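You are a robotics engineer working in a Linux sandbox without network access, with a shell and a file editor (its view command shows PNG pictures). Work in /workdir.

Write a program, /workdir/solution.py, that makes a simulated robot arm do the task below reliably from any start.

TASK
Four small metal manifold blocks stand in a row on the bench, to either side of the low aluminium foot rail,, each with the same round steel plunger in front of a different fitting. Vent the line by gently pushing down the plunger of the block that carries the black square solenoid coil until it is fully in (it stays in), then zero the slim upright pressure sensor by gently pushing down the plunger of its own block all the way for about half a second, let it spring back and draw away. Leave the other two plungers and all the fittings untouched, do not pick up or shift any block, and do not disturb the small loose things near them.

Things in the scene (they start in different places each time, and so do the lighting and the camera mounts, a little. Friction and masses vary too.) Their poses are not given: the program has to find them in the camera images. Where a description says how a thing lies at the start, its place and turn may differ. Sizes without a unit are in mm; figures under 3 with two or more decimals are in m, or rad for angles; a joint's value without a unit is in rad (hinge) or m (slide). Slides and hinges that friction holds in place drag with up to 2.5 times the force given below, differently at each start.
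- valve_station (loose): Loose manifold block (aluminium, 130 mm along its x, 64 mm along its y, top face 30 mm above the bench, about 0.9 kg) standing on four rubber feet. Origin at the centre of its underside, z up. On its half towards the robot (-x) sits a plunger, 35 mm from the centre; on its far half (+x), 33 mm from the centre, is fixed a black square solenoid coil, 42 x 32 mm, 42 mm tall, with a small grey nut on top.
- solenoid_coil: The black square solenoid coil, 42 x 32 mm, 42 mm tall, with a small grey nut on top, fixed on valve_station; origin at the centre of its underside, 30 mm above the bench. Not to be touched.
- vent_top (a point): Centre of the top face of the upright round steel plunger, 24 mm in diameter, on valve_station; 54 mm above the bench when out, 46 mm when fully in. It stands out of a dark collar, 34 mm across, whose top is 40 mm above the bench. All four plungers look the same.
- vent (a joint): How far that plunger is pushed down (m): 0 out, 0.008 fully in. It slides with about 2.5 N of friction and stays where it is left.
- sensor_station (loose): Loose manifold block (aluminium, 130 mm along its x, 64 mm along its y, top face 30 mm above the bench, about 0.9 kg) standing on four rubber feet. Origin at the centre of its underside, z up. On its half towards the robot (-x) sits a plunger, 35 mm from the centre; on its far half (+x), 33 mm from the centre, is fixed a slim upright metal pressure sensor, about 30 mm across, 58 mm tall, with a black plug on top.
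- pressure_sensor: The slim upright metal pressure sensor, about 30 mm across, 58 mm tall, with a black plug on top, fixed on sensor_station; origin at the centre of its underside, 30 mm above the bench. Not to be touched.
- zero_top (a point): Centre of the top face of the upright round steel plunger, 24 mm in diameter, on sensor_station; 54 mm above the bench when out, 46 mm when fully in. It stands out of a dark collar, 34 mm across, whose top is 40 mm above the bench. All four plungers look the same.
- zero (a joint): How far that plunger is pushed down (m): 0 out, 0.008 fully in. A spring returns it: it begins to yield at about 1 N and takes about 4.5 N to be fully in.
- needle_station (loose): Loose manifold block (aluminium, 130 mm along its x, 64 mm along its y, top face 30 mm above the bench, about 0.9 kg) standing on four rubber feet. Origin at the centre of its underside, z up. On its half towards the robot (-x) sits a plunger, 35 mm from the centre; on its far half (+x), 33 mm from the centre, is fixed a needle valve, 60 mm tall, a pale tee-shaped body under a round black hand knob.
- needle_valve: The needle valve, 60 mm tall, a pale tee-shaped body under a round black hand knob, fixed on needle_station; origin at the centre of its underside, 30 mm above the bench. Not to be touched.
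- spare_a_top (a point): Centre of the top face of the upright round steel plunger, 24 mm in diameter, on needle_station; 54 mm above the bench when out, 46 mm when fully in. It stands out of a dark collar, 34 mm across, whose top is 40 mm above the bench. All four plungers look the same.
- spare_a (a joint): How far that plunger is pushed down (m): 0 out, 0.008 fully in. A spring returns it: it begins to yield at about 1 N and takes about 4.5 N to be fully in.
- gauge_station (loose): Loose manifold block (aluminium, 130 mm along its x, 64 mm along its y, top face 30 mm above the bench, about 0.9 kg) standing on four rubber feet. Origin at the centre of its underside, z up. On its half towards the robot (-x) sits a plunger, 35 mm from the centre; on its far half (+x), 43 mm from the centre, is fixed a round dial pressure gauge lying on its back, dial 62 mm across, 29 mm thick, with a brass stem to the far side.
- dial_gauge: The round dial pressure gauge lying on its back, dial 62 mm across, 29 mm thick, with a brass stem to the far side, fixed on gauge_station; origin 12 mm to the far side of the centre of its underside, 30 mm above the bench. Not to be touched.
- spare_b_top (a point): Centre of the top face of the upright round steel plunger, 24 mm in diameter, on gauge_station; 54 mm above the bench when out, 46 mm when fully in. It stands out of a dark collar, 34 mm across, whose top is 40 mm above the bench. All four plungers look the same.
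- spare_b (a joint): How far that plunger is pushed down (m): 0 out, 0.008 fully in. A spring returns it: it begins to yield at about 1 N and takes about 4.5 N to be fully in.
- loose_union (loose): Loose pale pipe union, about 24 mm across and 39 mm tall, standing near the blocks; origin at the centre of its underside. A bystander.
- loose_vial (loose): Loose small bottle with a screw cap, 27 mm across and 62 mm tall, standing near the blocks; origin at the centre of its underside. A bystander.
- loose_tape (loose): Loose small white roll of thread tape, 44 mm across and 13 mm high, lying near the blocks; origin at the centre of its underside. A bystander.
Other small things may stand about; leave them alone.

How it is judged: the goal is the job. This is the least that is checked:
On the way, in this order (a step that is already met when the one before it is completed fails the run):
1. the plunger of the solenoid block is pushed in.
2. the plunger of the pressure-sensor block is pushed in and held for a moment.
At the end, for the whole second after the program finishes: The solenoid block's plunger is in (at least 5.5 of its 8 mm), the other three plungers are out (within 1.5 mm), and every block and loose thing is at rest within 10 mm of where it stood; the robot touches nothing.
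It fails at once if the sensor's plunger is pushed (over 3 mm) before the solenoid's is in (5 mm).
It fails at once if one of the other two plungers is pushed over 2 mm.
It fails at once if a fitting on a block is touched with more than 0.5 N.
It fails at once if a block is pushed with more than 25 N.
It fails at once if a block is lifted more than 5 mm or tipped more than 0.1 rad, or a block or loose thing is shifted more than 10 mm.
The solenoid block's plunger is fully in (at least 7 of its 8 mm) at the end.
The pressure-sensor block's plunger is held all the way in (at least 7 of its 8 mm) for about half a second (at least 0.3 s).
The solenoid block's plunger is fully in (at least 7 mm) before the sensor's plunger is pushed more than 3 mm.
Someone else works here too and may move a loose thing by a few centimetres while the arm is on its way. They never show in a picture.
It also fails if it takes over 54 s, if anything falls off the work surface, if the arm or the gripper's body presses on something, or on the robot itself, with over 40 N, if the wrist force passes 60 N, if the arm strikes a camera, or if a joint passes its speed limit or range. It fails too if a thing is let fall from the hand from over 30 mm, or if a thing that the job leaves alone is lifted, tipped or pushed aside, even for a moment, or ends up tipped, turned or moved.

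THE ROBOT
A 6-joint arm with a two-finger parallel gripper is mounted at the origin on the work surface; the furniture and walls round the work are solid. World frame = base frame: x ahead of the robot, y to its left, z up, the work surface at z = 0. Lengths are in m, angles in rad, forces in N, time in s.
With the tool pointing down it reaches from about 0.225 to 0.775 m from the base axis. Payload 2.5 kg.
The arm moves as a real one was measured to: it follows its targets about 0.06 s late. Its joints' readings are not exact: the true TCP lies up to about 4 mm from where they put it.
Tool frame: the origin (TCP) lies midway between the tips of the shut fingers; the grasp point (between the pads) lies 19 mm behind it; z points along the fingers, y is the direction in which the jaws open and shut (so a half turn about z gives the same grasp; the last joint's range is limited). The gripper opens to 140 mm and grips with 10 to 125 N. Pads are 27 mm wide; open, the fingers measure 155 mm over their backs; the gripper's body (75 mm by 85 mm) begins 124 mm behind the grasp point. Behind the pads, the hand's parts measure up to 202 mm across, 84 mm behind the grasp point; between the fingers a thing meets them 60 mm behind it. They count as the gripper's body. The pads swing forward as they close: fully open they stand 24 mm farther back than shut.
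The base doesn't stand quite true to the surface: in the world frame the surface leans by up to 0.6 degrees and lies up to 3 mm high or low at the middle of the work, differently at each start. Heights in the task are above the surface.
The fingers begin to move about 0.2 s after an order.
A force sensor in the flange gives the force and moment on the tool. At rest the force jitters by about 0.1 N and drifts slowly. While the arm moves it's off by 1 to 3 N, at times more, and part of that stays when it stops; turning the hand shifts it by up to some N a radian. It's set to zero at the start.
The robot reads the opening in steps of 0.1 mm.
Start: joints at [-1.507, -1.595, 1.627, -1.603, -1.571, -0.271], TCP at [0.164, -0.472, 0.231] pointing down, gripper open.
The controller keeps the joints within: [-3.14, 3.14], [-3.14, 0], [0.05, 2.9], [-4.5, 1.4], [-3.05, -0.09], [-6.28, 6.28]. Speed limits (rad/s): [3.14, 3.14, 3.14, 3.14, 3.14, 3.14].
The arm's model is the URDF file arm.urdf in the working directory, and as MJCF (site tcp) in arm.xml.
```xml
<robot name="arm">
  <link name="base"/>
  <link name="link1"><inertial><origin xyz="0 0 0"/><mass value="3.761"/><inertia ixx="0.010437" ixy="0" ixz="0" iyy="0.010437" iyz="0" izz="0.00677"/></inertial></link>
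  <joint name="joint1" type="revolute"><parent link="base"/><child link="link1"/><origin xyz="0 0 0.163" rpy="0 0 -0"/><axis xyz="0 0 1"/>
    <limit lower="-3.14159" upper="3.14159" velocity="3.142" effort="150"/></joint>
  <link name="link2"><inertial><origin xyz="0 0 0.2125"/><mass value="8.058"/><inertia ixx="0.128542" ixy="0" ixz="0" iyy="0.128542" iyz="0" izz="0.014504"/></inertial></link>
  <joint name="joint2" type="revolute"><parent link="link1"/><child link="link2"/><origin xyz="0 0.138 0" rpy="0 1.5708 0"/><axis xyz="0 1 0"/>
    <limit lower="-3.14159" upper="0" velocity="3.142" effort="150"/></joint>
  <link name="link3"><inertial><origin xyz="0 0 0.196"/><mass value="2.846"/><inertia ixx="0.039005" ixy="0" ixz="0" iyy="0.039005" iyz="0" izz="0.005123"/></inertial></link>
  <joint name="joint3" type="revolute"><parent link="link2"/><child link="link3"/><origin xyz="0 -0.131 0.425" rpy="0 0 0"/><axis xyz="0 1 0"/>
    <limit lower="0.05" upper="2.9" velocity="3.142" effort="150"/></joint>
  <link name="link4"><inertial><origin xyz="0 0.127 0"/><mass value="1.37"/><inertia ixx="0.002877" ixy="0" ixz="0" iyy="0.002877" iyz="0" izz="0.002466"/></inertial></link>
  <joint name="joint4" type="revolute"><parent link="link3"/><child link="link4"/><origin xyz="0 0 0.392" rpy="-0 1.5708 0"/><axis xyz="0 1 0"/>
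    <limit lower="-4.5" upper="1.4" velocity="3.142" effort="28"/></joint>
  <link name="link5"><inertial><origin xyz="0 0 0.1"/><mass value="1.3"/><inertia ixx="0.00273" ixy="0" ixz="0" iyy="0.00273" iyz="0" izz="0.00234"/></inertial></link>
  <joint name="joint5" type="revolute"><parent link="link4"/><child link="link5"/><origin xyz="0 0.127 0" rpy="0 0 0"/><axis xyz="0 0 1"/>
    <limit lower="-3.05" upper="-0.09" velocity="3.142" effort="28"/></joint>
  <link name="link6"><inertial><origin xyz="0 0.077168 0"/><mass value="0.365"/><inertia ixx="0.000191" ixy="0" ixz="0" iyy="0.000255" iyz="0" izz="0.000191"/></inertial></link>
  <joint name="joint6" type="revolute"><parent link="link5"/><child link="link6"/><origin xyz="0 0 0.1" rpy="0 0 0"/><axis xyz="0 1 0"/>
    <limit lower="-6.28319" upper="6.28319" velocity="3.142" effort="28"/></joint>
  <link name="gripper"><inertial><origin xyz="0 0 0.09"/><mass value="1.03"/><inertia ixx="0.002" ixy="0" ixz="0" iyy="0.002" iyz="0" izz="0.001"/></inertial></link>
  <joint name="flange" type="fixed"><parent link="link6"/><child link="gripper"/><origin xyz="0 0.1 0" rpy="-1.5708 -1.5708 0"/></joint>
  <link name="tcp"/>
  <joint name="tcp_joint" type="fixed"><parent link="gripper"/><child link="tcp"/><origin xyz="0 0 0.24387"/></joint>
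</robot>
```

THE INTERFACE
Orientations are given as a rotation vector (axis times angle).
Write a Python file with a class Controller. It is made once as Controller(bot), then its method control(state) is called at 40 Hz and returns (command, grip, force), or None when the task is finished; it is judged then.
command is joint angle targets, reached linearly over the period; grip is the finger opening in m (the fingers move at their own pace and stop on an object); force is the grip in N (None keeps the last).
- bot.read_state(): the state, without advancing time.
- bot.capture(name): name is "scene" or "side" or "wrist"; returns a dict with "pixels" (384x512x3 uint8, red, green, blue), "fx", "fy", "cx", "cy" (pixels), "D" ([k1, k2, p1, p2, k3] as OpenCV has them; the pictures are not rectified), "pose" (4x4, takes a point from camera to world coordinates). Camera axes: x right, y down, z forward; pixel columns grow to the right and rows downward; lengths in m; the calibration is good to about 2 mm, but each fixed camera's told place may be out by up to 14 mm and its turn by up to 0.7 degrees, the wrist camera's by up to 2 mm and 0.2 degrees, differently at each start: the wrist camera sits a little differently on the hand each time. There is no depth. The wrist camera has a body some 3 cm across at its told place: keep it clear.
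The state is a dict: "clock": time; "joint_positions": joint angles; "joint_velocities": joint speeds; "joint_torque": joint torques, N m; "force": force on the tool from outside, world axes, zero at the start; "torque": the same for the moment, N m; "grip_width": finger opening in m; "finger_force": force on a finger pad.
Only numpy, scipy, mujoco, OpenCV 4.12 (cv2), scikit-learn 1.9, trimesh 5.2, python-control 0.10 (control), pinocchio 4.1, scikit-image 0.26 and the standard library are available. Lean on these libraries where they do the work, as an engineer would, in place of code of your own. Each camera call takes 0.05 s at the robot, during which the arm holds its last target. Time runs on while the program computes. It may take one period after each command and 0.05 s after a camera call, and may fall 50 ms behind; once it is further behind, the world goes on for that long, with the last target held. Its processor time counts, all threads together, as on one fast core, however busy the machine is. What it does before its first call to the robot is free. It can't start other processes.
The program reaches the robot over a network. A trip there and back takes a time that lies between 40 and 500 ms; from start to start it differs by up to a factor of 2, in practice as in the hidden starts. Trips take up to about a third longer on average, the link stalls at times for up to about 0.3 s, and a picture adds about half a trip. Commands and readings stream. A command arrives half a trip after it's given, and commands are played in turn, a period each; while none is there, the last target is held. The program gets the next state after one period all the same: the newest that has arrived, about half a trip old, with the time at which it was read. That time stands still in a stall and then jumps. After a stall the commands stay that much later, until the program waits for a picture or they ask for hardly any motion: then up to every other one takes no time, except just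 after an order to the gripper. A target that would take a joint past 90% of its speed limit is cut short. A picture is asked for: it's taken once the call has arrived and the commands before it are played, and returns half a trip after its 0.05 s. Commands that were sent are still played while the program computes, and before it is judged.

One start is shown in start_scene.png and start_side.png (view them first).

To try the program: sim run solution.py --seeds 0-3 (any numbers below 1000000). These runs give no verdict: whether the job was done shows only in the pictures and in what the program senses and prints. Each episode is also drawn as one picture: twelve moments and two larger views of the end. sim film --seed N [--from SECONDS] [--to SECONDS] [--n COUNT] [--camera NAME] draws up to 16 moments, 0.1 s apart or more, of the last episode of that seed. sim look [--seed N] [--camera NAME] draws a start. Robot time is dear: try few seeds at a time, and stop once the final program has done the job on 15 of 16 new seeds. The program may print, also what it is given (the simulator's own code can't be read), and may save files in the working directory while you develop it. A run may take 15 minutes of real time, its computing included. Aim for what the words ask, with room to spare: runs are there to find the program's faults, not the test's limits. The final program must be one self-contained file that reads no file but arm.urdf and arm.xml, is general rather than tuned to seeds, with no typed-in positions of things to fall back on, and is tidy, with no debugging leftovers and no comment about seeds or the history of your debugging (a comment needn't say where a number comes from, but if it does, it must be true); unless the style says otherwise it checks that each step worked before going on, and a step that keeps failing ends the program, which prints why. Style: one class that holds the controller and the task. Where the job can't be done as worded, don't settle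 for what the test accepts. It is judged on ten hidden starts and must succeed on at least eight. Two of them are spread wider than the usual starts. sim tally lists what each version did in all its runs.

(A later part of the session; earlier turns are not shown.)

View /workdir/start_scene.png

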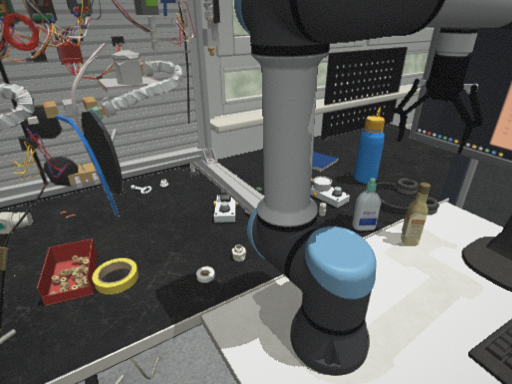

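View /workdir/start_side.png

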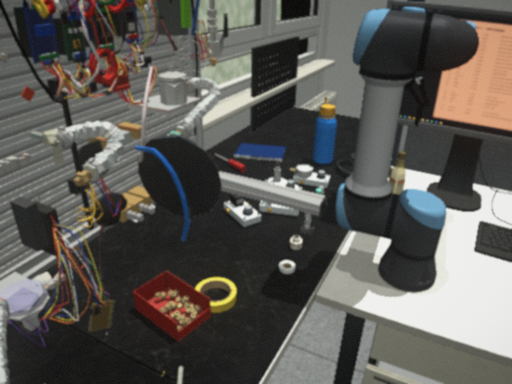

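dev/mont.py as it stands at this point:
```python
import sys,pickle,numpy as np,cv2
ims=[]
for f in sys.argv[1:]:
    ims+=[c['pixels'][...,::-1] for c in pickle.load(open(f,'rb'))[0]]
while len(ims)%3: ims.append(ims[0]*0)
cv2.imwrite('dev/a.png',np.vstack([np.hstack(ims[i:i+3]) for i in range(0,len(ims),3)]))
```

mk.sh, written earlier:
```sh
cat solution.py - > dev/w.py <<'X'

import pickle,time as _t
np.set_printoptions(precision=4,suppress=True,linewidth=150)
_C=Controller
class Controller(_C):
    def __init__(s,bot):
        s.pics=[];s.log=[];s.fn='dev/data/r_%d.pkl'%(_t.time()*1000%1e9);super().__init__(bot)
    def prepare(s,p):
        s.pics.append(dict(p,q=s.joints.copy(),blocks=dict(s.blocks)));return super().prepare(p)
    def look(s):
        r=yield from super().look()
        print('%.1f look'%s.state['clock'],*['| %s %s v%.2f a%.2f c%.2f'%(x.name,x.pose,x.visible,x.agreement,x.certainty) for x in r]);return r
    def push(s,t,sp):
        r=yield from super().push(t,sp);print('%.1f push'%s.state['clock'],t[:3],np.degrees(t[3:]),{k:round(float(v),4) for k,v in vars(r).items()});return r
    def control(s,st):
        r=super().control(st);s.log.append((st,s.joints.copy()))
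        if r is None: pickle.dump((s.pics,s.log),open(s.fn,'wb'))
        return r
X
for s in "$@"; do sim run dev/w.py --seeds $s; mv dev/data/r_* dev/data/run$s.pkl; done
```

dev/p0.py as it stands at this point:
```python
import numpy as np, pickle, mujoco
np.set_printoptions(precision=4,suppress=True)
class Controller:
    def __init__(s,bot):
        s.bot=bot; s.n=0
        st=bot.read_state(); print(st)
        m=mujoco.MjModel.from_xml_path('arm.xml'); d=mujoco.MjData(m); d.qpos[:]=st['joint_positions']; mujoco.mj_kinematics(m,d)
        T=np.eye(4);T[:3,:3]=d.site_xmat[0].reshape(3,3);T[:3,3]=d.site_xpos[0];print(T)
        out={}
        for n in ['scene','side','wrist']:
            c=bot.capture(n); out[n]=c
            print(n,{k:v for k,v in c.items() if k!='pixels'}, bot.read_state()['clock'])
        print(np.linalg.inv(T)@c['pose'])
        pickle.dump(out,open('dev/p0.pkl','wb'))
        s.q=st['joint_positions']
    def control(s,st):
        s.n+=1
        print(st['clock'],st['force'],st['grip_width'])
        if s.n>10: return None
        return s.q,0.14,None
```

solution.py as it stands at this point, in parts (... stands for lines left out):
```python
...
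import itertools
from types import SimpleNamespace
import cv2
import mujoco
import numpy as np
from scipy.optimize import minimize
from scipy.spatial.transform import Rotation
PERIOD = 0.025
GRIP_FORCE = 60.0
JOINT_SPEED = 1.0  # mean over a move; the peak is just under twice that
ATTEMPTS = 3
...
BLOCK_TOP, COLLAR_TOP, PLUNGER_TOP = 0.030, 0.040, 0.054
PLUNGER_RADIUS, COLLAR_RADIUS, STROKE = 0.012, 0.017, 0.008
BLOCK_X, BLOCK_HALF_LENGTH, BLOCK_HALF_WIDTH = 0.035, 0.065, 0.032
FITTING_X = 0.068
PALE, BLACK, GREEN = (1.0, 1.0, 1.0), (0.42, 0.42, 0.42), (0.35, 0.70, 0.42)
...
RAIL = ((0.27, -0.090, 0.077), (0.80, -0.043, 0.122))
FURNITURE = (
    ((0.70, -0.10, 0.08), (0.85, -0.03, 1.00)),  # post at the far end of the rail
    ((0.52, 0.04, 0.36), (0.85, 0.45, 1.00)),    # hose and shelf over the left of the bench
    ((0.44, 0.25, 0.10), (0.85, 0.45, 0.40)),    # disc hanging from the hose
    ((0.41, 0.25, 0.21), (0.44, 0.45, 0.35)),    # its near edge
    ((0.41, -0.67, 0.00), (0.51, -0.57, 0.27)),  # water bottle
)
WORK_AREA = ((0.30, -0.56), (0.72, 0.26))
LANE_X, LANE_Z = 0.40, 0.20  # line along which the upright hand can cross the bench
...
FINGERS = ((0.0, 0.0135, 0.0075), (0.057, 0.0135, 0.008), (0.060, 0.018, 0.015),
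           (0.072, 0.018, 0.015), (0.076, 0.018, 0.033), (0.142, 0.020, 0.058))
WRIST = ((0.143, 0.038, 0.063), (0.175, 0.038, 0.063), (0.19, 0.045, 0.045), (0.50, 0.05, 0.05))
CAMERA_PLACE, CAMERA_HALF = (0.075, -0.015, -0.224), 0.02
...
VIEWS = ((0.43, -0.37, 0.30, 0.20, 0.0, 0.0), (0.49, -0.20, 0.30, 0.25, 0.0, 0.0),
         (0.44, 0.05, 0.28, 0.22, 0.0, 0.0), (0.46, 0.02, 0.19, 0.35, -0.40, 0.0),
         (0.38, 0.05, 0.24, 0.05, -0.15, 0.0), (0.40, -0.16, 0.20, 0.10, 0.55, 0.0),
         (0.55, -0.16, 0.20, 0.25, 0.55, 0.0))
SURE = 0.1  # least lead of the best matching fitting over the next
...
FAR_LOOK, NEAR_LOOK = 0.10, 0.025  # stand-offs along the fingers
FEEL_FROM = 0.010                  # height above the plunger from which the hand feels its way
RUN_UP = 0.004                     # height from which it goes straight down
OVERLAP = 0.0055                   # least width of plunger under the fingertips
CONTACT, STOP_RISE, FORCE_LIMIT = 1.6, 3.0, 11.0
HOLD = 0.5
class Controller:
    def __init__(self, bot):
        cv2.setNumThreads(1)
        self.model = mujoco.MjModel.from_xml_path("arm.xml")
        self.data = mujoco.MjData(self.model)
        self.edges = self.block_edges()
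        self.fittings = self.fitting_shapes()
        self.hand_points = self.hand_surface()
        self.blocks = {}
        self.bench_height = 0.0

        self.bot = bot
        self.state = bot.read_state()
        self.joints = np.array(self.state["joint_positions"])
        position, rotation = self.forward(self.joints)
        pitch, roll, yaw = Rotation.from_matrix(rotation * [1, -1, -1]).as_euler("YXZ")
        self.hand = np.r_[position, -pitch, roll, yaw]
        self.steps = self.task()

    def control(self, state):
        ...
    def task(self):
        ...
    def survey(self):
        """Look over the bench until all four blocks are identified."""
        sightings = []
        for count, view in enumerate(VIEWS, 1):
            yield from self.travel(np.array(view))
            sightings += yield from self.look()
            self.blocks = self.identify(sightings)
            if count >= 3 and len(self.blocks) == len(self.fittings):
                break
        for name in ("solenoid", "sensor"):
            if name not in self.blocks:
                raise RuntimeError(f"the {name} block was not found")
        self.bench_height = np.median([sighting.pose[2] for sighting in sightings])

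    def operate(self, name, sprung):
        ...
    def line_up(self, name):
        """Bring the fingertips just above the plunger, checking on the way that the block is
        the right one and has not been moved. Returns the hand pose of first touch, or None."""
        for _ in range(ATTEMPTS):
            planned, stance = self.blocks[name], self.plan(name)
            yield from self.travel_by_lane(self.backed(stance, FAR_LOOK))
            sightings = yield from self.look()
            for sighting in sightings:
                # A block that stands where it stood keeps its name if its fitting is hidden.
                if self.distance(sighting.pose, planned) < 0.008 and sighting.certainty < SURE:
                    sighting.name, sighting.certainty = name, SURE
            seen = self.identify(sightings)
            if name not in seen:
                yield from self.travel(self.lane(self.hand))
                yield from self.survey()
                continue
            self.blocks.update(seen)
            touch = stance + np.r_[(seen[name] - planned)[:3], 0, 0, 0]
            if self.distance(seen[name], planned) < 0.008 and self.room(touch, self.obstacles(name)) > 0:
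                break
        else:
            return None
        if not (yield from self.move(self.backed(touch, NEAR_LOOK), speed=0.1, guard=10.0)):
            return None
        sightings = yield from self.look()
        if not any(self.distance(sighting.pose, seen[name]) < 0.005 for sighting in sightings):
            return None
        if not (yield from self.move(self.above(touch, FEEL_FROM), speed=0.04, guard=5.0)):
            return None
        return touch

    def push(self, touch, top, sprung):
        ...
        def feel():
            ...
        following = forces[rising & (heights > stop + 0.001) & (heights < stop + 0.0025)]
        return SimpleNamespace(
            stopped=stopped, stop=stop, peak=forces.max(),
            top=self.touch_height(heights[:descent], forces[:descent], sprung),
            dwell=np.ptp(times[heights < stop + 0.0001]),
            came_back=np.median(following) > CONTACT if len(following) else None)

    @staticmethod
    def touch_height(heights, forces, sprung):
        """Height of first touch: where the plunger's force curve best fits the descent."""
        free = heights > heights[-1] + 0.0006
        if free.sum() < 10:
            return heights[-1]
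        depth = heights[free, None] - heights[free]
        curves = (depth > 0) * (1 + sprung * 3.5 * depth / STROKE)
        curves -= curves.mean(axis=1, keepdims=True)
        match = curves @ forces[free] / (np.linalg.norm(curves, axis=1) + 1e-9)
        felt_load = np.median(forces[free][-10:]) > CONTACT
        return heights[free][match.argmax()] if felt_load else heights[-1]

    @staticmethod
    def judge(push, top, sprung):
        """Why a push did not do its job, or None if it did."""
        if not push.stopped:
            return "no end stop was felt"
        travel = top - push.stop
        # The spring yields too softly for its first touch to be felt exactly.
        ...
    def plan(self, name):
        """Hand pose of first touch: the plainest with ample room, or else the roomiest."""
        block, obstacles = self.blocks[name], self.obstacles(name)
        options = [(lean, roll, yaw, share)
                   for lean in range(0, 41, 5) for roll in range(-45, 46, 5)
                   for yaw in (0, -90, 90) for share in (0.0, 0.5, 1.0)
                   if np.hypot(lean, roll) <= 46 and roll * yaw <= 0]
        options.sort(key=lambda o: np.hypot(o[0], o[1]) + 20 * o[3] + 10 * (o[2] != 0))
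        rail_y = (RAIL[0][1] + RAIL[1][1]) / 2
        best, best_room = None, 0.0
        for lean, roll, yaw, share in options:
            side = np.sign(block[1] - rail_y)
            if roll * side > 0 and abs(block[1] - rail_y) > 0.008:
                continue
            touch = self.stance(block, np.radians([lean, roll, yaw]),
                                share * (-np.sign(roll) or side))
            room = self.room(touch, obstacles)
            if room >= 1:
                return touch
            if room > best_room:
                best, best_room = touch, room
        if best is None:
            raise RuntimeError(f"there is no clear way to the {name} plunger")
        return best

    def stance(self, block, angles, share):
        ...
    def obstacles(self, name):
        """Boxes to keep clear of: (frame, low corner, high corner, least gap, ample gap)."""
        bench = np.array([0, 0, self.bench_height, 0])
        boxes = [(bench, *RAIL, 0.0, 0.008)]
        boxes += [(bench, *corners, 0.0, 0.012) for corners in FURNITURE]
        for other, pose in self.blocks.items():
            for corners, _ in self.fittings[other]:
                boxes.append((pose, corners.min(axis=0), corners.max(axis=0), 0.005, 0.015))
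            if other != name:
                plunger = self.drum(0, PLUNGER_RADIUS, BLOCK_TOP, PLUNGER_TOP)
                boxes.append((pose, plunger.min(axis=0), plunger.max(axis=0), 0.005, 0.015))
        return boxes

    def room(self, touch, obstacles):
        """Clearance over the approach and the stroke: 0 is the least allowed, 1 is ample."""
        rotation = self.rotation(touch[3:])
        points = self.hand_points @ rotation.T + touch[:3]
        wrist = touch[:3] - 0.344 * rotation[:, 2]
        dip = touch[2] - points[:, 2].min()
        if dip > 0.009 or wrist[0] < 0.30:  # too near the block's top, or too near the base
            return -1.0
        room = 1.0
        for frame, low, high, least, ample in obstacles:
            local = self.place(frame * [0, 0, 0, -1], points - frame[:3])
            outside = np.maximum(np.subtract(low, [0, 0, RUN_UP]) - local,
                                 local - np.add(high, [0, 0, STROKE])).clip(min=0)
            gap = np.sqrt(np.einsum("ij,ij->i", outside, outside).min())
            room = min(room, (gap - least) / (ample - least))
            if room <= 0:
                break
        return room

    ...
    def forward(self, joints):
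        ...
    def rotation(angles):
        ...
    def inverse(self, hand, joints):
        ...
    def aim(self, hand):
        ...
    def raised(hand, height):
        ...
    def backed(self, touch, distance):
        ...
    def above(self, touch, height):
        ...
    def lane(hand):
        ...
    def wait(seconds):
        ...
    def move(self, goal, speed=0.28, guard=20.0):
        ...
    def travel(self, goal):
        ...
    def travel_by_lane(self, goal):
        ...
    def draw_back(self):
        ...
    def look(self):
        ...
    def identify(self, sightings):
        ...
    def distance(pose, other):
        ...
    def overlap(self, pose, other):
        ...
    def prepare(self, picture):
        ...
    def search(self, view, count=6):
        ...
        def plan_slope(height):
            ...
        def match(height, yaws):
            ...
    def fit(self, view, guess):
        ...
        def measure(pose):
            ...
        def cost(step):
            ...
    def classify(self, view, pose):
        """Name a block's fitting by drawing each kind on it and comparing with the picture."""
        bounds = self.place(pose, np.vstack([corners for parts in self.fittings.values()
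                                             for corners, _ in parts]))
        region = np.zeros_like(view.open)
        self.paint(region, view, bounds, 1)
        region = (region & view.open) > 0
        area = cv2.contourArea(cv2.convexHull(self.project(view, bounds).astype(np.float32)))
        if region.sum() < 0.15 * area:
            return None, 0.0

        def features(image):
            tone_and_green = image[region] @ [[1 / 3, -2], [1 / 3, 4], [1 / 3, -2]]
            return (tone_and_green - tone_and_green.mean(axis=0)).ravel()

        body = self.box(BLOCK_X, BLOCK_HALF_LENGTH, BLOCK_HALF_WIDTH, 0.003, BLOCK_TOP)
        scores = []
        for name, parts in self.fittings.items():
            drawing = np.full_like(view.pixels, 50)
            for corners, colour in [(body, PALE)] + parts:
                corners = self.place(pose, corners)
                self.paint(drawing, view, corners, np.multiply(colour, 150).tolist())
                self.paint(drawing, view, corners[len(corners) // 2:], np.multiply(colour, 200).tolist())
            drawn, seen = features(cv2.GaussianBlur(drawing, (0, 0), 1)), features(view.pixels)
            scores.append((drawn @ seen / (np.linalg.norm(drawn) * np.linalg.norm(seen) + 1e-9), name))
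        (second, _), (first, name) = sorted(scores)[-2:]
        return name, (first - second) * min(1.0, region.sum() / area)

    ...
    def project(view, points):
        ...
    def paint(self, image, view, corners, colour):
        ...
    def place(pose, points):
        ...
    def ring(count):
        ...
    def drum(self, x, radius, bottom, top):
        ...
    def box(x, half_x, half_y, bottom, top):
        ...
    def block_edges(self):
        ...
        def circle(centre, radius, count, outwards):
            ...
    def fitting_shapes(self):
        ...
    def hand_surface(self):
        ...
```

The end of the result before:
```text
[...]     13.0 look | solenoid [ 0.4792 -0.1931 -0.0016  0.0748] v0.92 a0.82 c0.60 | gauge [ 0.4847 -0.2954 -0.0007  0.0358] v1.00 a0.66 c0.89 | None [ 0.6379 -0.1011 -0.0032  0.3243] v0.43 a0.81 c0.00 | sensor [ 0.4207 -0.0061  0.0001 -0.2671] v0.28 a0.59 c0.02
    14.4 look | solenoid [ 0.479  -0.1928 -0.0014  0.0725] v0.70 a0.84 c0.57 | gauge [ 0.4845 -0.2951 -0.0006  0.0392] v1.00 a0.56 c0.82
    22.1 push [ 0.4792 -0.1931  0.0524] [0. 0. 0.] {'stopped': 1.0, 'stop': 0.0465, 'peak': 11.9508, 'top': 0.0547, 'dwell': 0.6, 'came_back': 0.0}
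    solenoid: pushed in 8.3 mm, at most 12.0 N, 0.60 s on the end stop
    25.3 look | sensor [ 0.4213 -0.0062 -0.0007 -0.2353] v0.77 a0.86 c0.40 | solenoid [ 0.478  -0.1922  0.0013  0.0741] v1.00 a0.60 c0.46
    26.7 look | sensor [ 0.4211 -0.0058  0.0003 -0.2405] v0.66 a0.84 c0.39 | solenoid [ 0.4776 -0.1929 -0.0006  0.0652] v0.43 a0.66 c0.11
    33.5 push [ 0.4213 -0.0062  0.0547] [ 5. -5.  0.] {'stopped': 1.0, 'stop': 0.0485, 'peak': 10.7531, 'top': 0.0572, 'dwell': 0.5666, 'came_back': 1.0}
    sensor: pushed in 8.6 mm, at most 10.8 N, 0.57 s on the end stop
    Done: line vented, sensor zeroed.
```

```bash
cd /workdir; python dev/mont.py dev/data/run104.pkl dev/data/run102.pkl
```

View /workdir/dev/a.png

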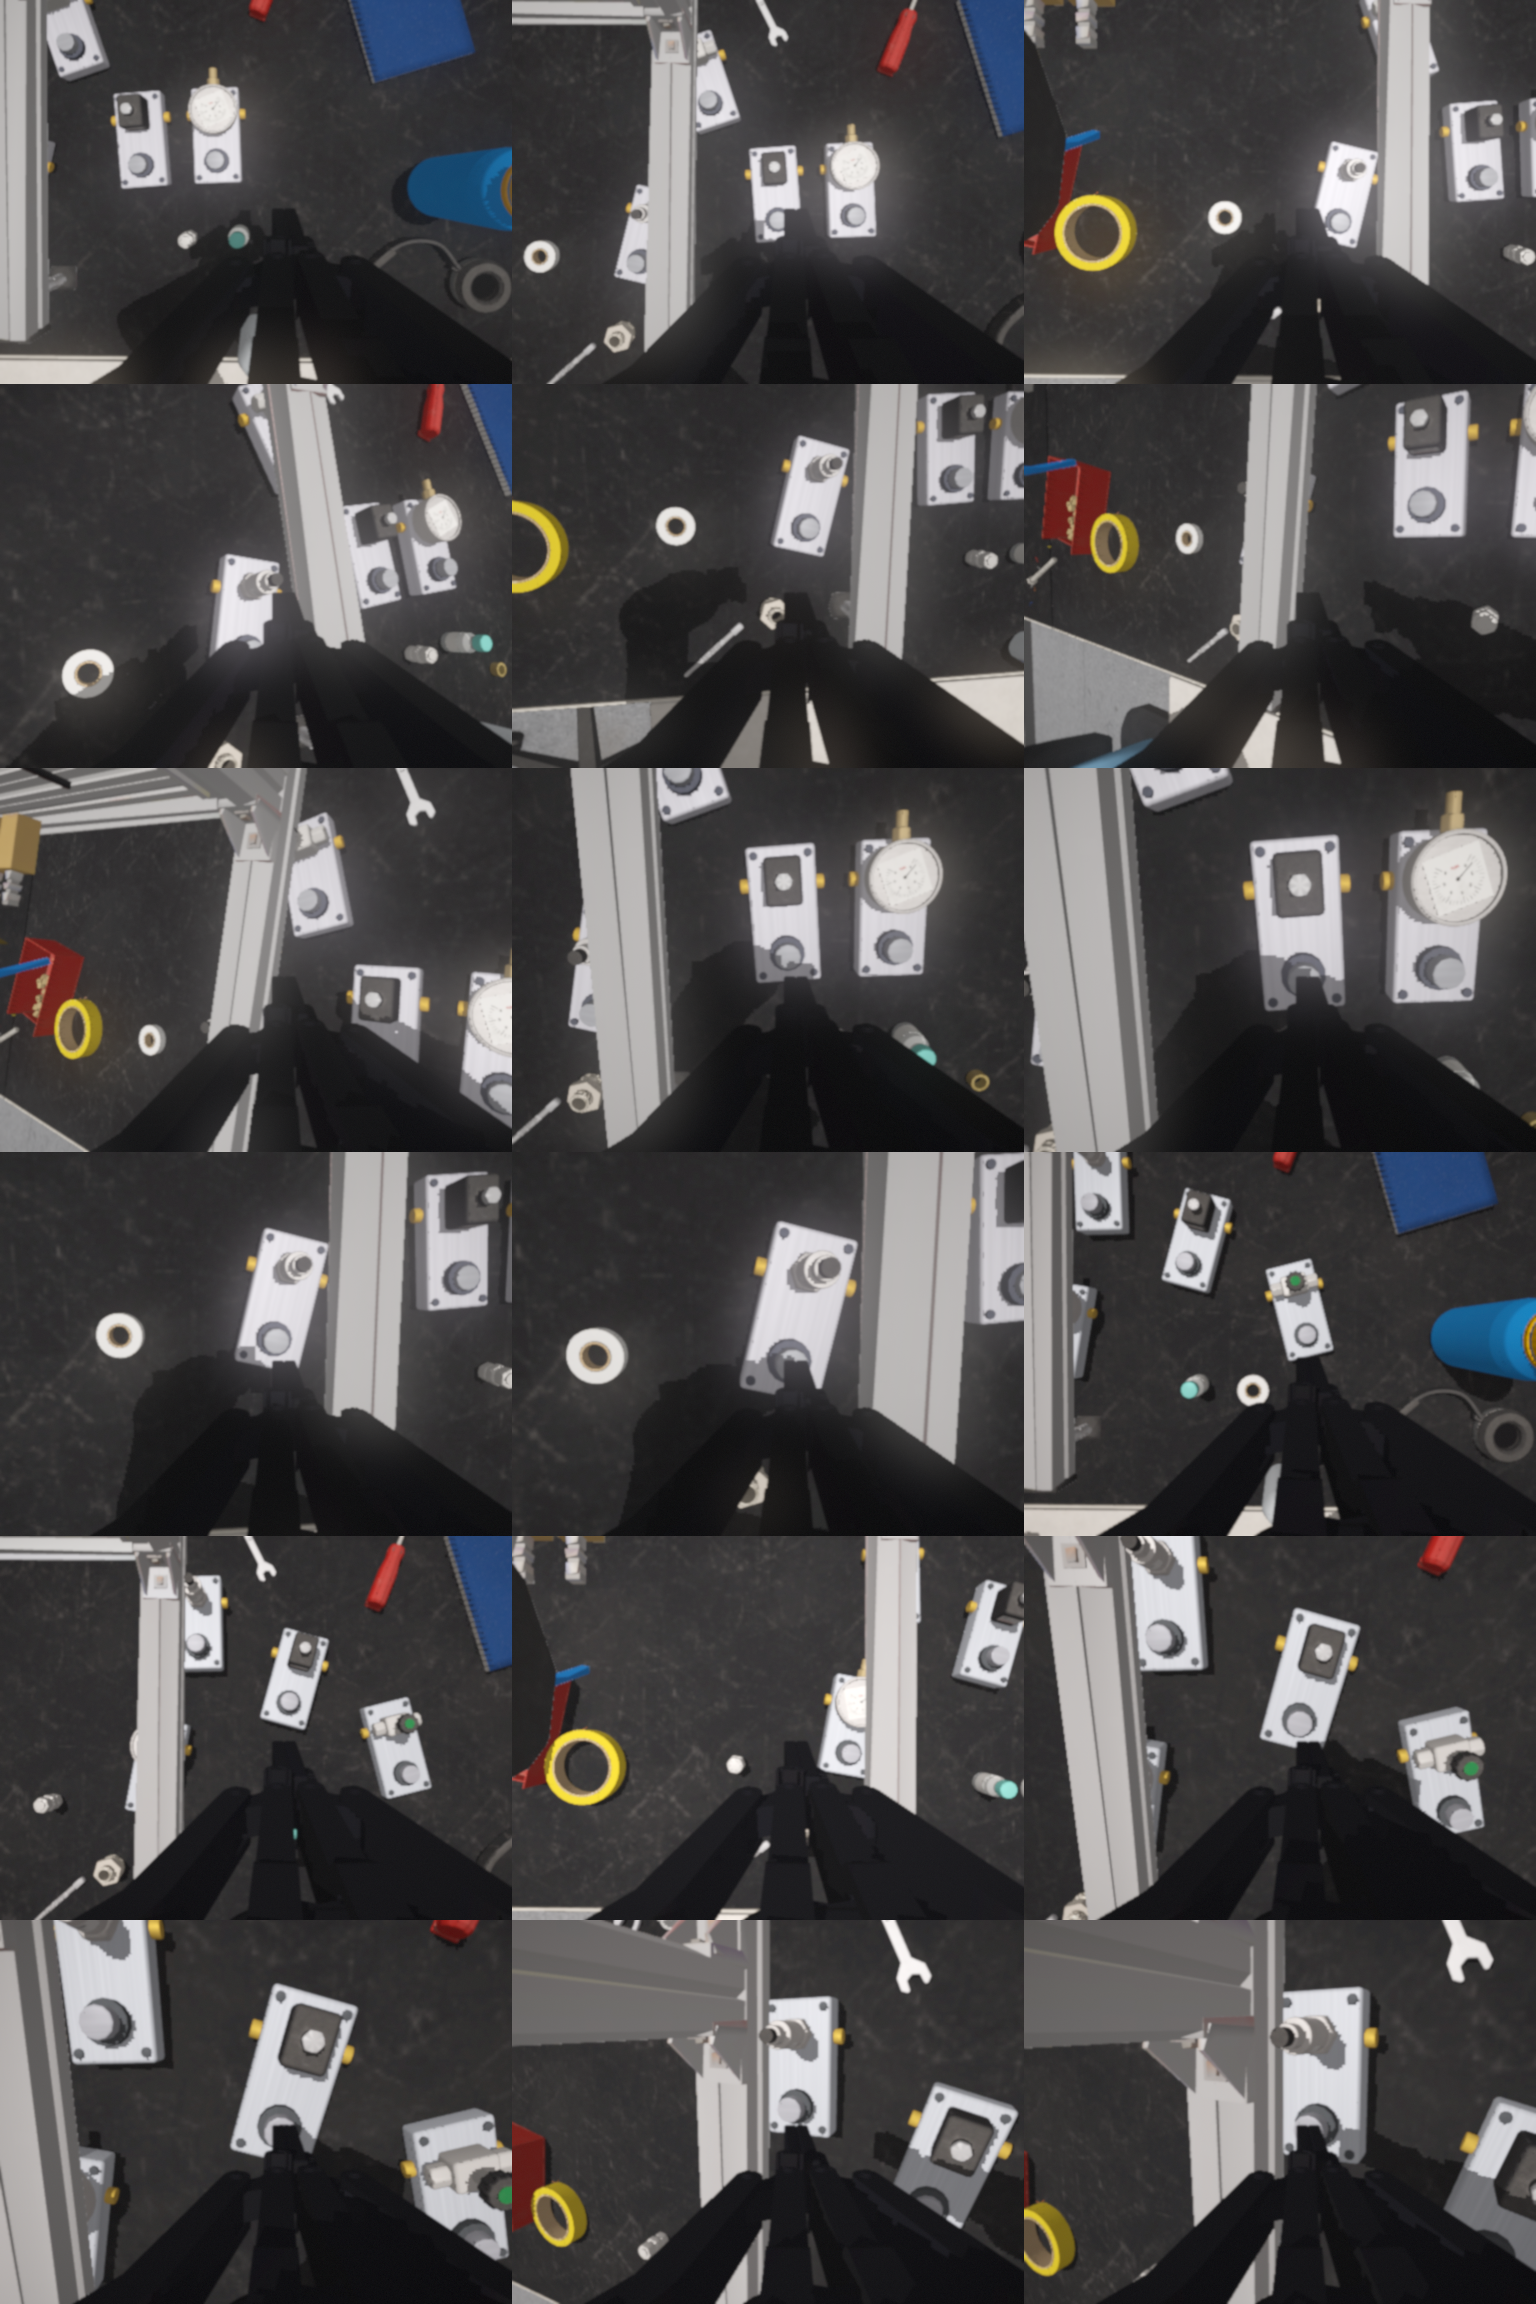

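```bash
cd /workdir; python - <<'E'
s=open('solution.py').read()
def rep(a,b):
    global s
    assert s.count(a)==1,a
    s=s.replace(a,b)
rep('''            self.blocks = self.identify(sightings)
            if count >= 3 and len(self.blocks) == len(self.fittings):
                break
''','''            self.blocks = self.identify(sightings)
            if count >= 3:
                self.name_last_block(sightings)
                if len(self.blocks) == len(self.fittings):
                    break
''')
rep('''    @staticmethod
    def distance(''','''    def name_last_block(self, sightings):
        """With three blocks known, a fourth whose fitting is hidden gets the name left over."""
        missing = [name for name in self.fittings if name not in self.blocks]
        spare = [sighting for sighting in sightings
                 if sighting.visible > 0.3 and sighting.agreement > 0.6
                 and not any(self.overlap(sighting.pose, pose) for pose in self.blocks.values())]
        if len(missing) == 1 and spare:
            self.blocks[missing[0]] = max(spare, key=lambda fit: fit.visible * fit.agreement).pose

    @staticmethod
    def distance(''')
rep('''                if self.distance(sighting.pose, planned) < 0.008 and sighting.certainty < SURE:
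                    sighting.name, sighting.certainty = name, SURE
''','''                if self.distance(sighting.pose, planned) < 0.008 and sighting.certainty < 2 * SURE:
                    sighting.name, sighting.certainty = name, 2 * SURE
''')
open('solution.py','w').write(s)
m=open('dev/mk.sh').read()
m=m.replace("    def control(s,st):","""    def operate(s,n,sprung):
        if FAKE: s.blocks[n]=s.blocks[n]+[0.025*(1 if sprung else -1),-0.03,0,0.1]
        yield from super().operate(n,sprung)
        yield from s.travel(s.farpose); yield from s.look()
    def travel_by_lane(s,g):
        s.farpose=g; yield from super().travel_by_lane(g)
    def control(s,st):""").replace("\nX\nfor","\nX\necho \"FAKE=${FAKE:-0}\" >> dev/w.py\nfor")
open('dev/mk.sh','w').write(m)
E
(bash dev/mk.sh 23; FAKE=1 bash dev/mk.sh 6) | grep -v -e drawn -e '^1 run'
```

```text
seed 23: ran (38.7 s, 2.34 s of it while the program computed)
  peaks (forces smoothed over 0.04 s; joint_speed as a share of its limit): {'wrist_N': 9.86, 'joint_speed': 0.55}
  printed:
    1.6 look | needle [ 0.4654 -0.3869  0.0059 -0.3861] v0.98 a0.88 c0.45 | gauge [ 0.5424 -0.2763  0.0043 -0.3129] v1.00 a0.73 c0.72 | solenoid [ 0.6389 -0.0759 -0.0026 -0.3767] v0.38 a0.81 c0.02
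    2.8 look | gauge [ 0.5411 -0.2742  0.0076 -0.3116] v1.00 a0.78 c0.53 | sensor [0.5416 0.0935 0.0013 0.3045] v1.00 a0.68 c0.28 | needle [ 0.4644 -0.3869  0.0034 -0.3825] v0.93 a0.70 c0.33 | solenoid [ 0.6379 -0.0774  0.0024 -0.3806] v0.45 a0.80 c0.43
    4.2 look | sensor [0.5392 0.0935 0.0054 0.3058] v1.00 a0.83 c0.31 | None [ 0.5414 -0.2782 -0.0009 -0.2863] v0.20 a0.84 c0.00
    7.8 look | solenoid [ 0.6366 -0.0744  0.0056 -0.3628] v0.77 a0.59 c0.36 | None [ 0.5359 -0.2663 -0.0026 -0.3348] v0.26 a0.66 c0.00
    9.2 look | solenoid [ 0.6369 -0.0739  0.0057 -0.3682] v0.66 a0.55 c0.34
    18.8 push [ 0.6366 -0.0913  0.0547] [  0.  40. -90.] {'stopped': 1.0, 'stop': 0.045, 'peak': 8.8931, 'top': 0.0536, 'dwell': 0.475, 'came_back': 0.0}
    solenoid: pushed in 8.7 mm, at most 8.9 N, 0.48 s on the end stop
    20.8 look | solenoid [ 0.637  -0.0738  0.0052 -0.3695] v0.78 a0.52 c0.36 | None [ 0.5366 -0.267  -0.0016 -0.328 ] v0.26 a0.65 c0.00
    23.9 look | sensor [0.5402 0.0974 0.0063 0.3099] v0.87 a0.79 c0.33
    25.3 look | sensor [0.54   0.0968 0.0063 0.3069] v0.66 a0.74 c0.24
    35.6 push [0.5402 0.0974 0.0622] [ 15.   0. -90.] {'stopped': 1.0, 'stop': 0.0513, 'peak': 8.5721, 'top': 0.0586, 'dwell': 0.525, 'came_back': 1.0}
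    sensor: pushed in 7.3 mm, at most 8.6 N, 0.52 s on the end stop
    37.3 look | sensor [0.5402 0.0974 0.0065 0.3095] v0.87 a0.78 c0.33
    Done: line vented, sensor zeroed.
seed 6: ran (44.75 s, 4.17 s of it while the program computed)
  peaks (forces smoothed over 0.04 s; joint_speed as a share of its limit): {'wrist_N': 10.34, 'joint_speed': 0.59}
  printed:
    1.7 look | sensor [ 0.4877 -0.1835  0.0027 -0.3113] v1.00 a0.78 c0.35 | gauge [ 0.407  -0.4651  0.0001  0.145 ] v0.84 a0.79 c0.73 | solenoid [ 0.536  -0.0903  0.0016  0.2028] v0.69 a0.76 c0.16
    2.9 look | sensor [ 0.4873 -0.1822  0.001  -0.3167] v0.80 a0.89 c0.44 | needle [ 0.4336  0.14    0.002  -0.0105] v0.87 a0.66 c0.15 | solenoid [ 0.5352 -0.0893  0.0024  0.1958] v0.50 a0.87 c0.06 | gauge [ 0.4064 -0.4648  0.002   0.1531] v0.37 a0.64 c0.94
    4.5 look | needle [ 0.4327  0.1403  0.0038 -0.0124] v1.00 a0.85 c0.60 | sensor [ 0.486  -0.1821  0.002  -0.3073] v1.00 a0.67 c0.30
    7.6 look | sensor [ 0.4879 -0.1796  0.0038 -0.3143] v1.00 a0.87 c0.39 | solenoid [ 0.536  -0.0868  0.0034  0.2056] v0.49 a0.88 c0.09
    10.9 look | sensor [ 0.4877 -0.1837  0.003  -0.3121] v1.00 a0.78 c0.35 | gauge [ 0.4069 -0.4654 -0.0001  0.1513] v0.84 a0.78 c0.75 | solenoid [ 0.5359 -0.0904  0.0016  0.202 ] v0.69 a0.76 c0.17
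    12.2 look | sensor [ 0.4872 -0.1819  0.0022 -0.3194] v0.81 a0.88 c0.45 | needle [ 0.4336  0.1402  0.0018 -0.0106] v0.87 a0.67 c0.14 | solenoid [ 0.5352 -0.0893  0.0023  0.1957] v0.50 a0.87 c0.06 | gauge [ 0.4064 -0.465   0.0015  0.1525] v0.37 a0.64 c0.95
    13.7 look | needle [ 0.4326  0.1403  0.004  -0.0127] v1.00 a0.85 c0.60 | sensor [ 0.4861 -0.182   0.002  -0.3076] v1.00 a0.67 c0.30
    16.8 look | sensor [ 0.4877 -0.18    0.0027 -0.312 ] v1.00 a0.81 c0.45 | solenoid [ 0.5357 -0.0872  0.0027  0.2072] v0.52 a0.87 c0.11
    18.2 look | sensor [ 0.4875 -0.1799  0.0031 -0.313 ] v1.00 a0.78 c0.45 | solenoid [ 0.5359 -0.0864  0.003   0.1996] v0.37 a0.85 c0.13
    26.2 push [ 0.5357 -0.107   0.055 ] [  0.  10. -90.] {'stopped': 1.0, 'stop': 0.0476, 'peak': 8.1652, 'top': 0.056, 'dwell': 0.525, 'came_back': 0.0}
    solenoid: pushed in 8.3 mm, at most 8.2 N, 0.52 s on the end stop
    28.1 look | sensor [ 0.4877 -0.1801  0.0029 -0.3125] v1.00 a0.81 c0.45 | solenoid [ 0.5357 -0.0873  0.0019  0.211 ] v0.51 a0.88 c0.09
    31.7 look | sensor [ 0.4878 -0.1822  0.0022 -0.3164] v0.85 a0.81 c0.45 | solenoid [ 0.536  -0.0894  0.0008  0.2069] v0.56 a0.86 c0.11
    32.9 look | sensor [ 0.4878 -0.1825  0.0026 -0.3165] v0.84 a0.87 c0.44 | solenoid [ 0.5358 -0.0898  0.0018  0.2066] v0.53 a0.89 c0.11
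    34.3 look | sensor [ 0.4876 -0.1825  0.003  -0.3163] v0.74 a0.87 c0.45 | solenoid [ 0.5358 -0.0896  0.0014  0.207 ] v0.51 a0.87 c0.13
    41.6 push [ 0.4878 -0.1825  0.0566] [0. 0. 0.] {'stopped': 1.0, 'stop': 0.0497, 'peak': 10.218, 'top': 0.0579, 'dwell': 0.525, 'came_back': 1.0}
    sensor: pushed in 8.2 mm, at most 10.2 N, 0.52 s on the end stop
    43.4 look | sensor [ 0.4878 -0.1824  0.0031 -0.3158] v0.84 a0.86 c0.43 | solenoid [ 0.5358 -0.0897  0.0013  0.2069] v0.53 a0.89 c0.11
    Done: line vented, sensor zeroed.
```

```bash
cd /workdir; python - <<'E'
s=open('solution.py').read()
def rep(a,b):
    global s
    assert s.count(a)==1,a
    s=s.replace(a,b)
rep('''        wrist = touch[:3] - 0.344 * rotation[:, 2]
        dip = touch[2] - points[:, 2].min()
        if dip > 0.009 or wrist[0] < 0.30:  # too near the block's top, or too near the base
            return -1.0
''','''        wrist = touch[:3] - 0.344 * rotation[:, 2]
        if wrist[0] < 0.30:  # the arm would fold up against its base
            return -1.0
''')
rep('''        for other, pose in self.blocks.items():
''','''        for other, pose in self.blocks.items():
            boxes.append((pose, self.body.min(axis=0), self.body.max(axis=0), 0.005, 0.007))
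''')
rep('''        body = self.box(BLOCK_X, BLOCK_HALF_LENGTH, BLOCK_HALF_WIDTH, 0.003, BLOCK_TOP)
''','')
rep("[(body, PALE)]","[(self.body, PALE)]")
rep('''        self.edges = self.block_edges()
''','''        self.body = self.box(BLOCK_X, BLOCK_HALF_LENGTH, BLOCK_HALF_WIDTH, 0.003, BLOCK_TOP)
        self.edges = self.block_edges()
''')
rep('''                # A block that stands where it stood keeps its name if its fitting is hidden.
                if self.distance(sighting.pose, planned) < 0.008 and''','''                # A block about where it stood keeps its name if its fitting is hidden.
                if self.overlap(sighting.pose, planned) and''')
rep('''        rail_y = (RAIL[0][1] + RAIL[1][1]) / 2
''','''        from_rail = block[1] - (RAIL[0][1] + RAIL[1][1]) / 2
        side = np.sign(from_rail)
''')
rep('''            side = np.sign(block[1] - rail_y)
            if roll * side > 0 and abs(block[1] - rail_y) > 0.008:
''','''            if roll * side > 0 and abs(from_rail) > 0.008:  # would lean towards the rail
''')
open('solution.py','w').write(s)
E
OMP_NUM_THREADS=1 python dev/mc.py | grep -e NOWAY -e ^600 -e range; sim run solution.py --seeds 2000-2003
```

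```text
NOWAY (51, 'solenoid', array([ 0.446, -0.068,  0.   , -0.351]))
NOWAY (75, 'sensor', array([ 0.638, -0.062,  0.   ,  0.426]))
NOWAY (122, 'solenoid', array([ 0.442, -0.062,  0.   ,  0.007]))
NOWAY (167, 'sensor', array([ 0.429, -0.067,  0.   , -0.152]))
NOWAY (171, 'sensor', array([ 0.458, -0.062,  0.   ,  0.061]))
NOWAY (207, 'sensor', array([ 0.534, -0.064,  0.   , -0.025]))
NOWAY (280, 'solenoid', array([ 0.583, -0.059,  0.   , -0.091]))
600 593 [-1.086 -1.92   0.768 -3.205 -2.337 -1.945] [ 0.332 -0.814  2.395 -1.074 -0.99   1.63 ] 1.9038887733343657 0.1838371753692627 6.425
seed 2000: ran (29.16 s, 2.0 s of it while the program computed)
  peaks (forces smoothed over 0.04 s; joint_speed as a share of its limit): {'wrist_N': 11.31, 'joint_speed': 0.43}
  printed:
    solenoid: pushed in 8.2 mm, at most 11.0 N, 0.57 s on the end stop
    sensor: pushed in 8.3 mm, at most 9.0 N, 0.55 s on the end stop
    Done: line vented, sensor zeroed.
seed 2001: ran (30.49 s, 2.06 s of it while the program computed)
  peaks (forces smoothed over 0.04 s; joint_speed as a share of its limit): {'wrist_N': 10.72, 'joint_speed': 0.46}
  printed:
    solenoid: pushed in 8.6 mm, at most 10.4 N, 0.53 s on the end stop
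    sensor: pushed in 8.3 mm, at most 9.0 N, 0.57 s on the end stop
    Done: line vented, sensor zeroed.
seed 2002: ran (31.75 s, 2.02 s of it while the program computed)
  peaks (forces smoothed over 0.04 s; joint_speed as a share of its limit): {'wrist_N': 12.06, 'joint_speed': 0.43}
  printed:
    solenoid: pushed in 8.3 mm, at most 11.4 N, 0.60 s on the end stop
    sensor: pushed in 8.9 mm, at most 8.8 N, 0.55 s on the end stop
    Done: line vented, sensor zeroed.
seed 2003: ran (33.69 s, 2.03 s of it while the program computed)
  peaks (forces smoothed over 0.04 s; joint_speed as a share of its limit): {'wrist_N': 10.83, 'joint_speed': 0.59}
  printed:
    solenoid: pushed in 8.6 mm, at most 10.9 N, 0.50 s on the end stop
    sensor: pushed in 8.2 mm, at most 9.3 N, 0.52 s on the end stop
    Done: line vented, sensor zeroed.
seed 2000 drawn, picture: /workdir/pics/film_24_2000.png
seed 2001 drawn, picture: /workdir/pics/film_24_2001.png
seed 2002 drawn, picture: /workdir/pics/film_24_2002.png
seed 2003 drawn, picture: /workdir/pics/film_24_2003.png
4 run
```

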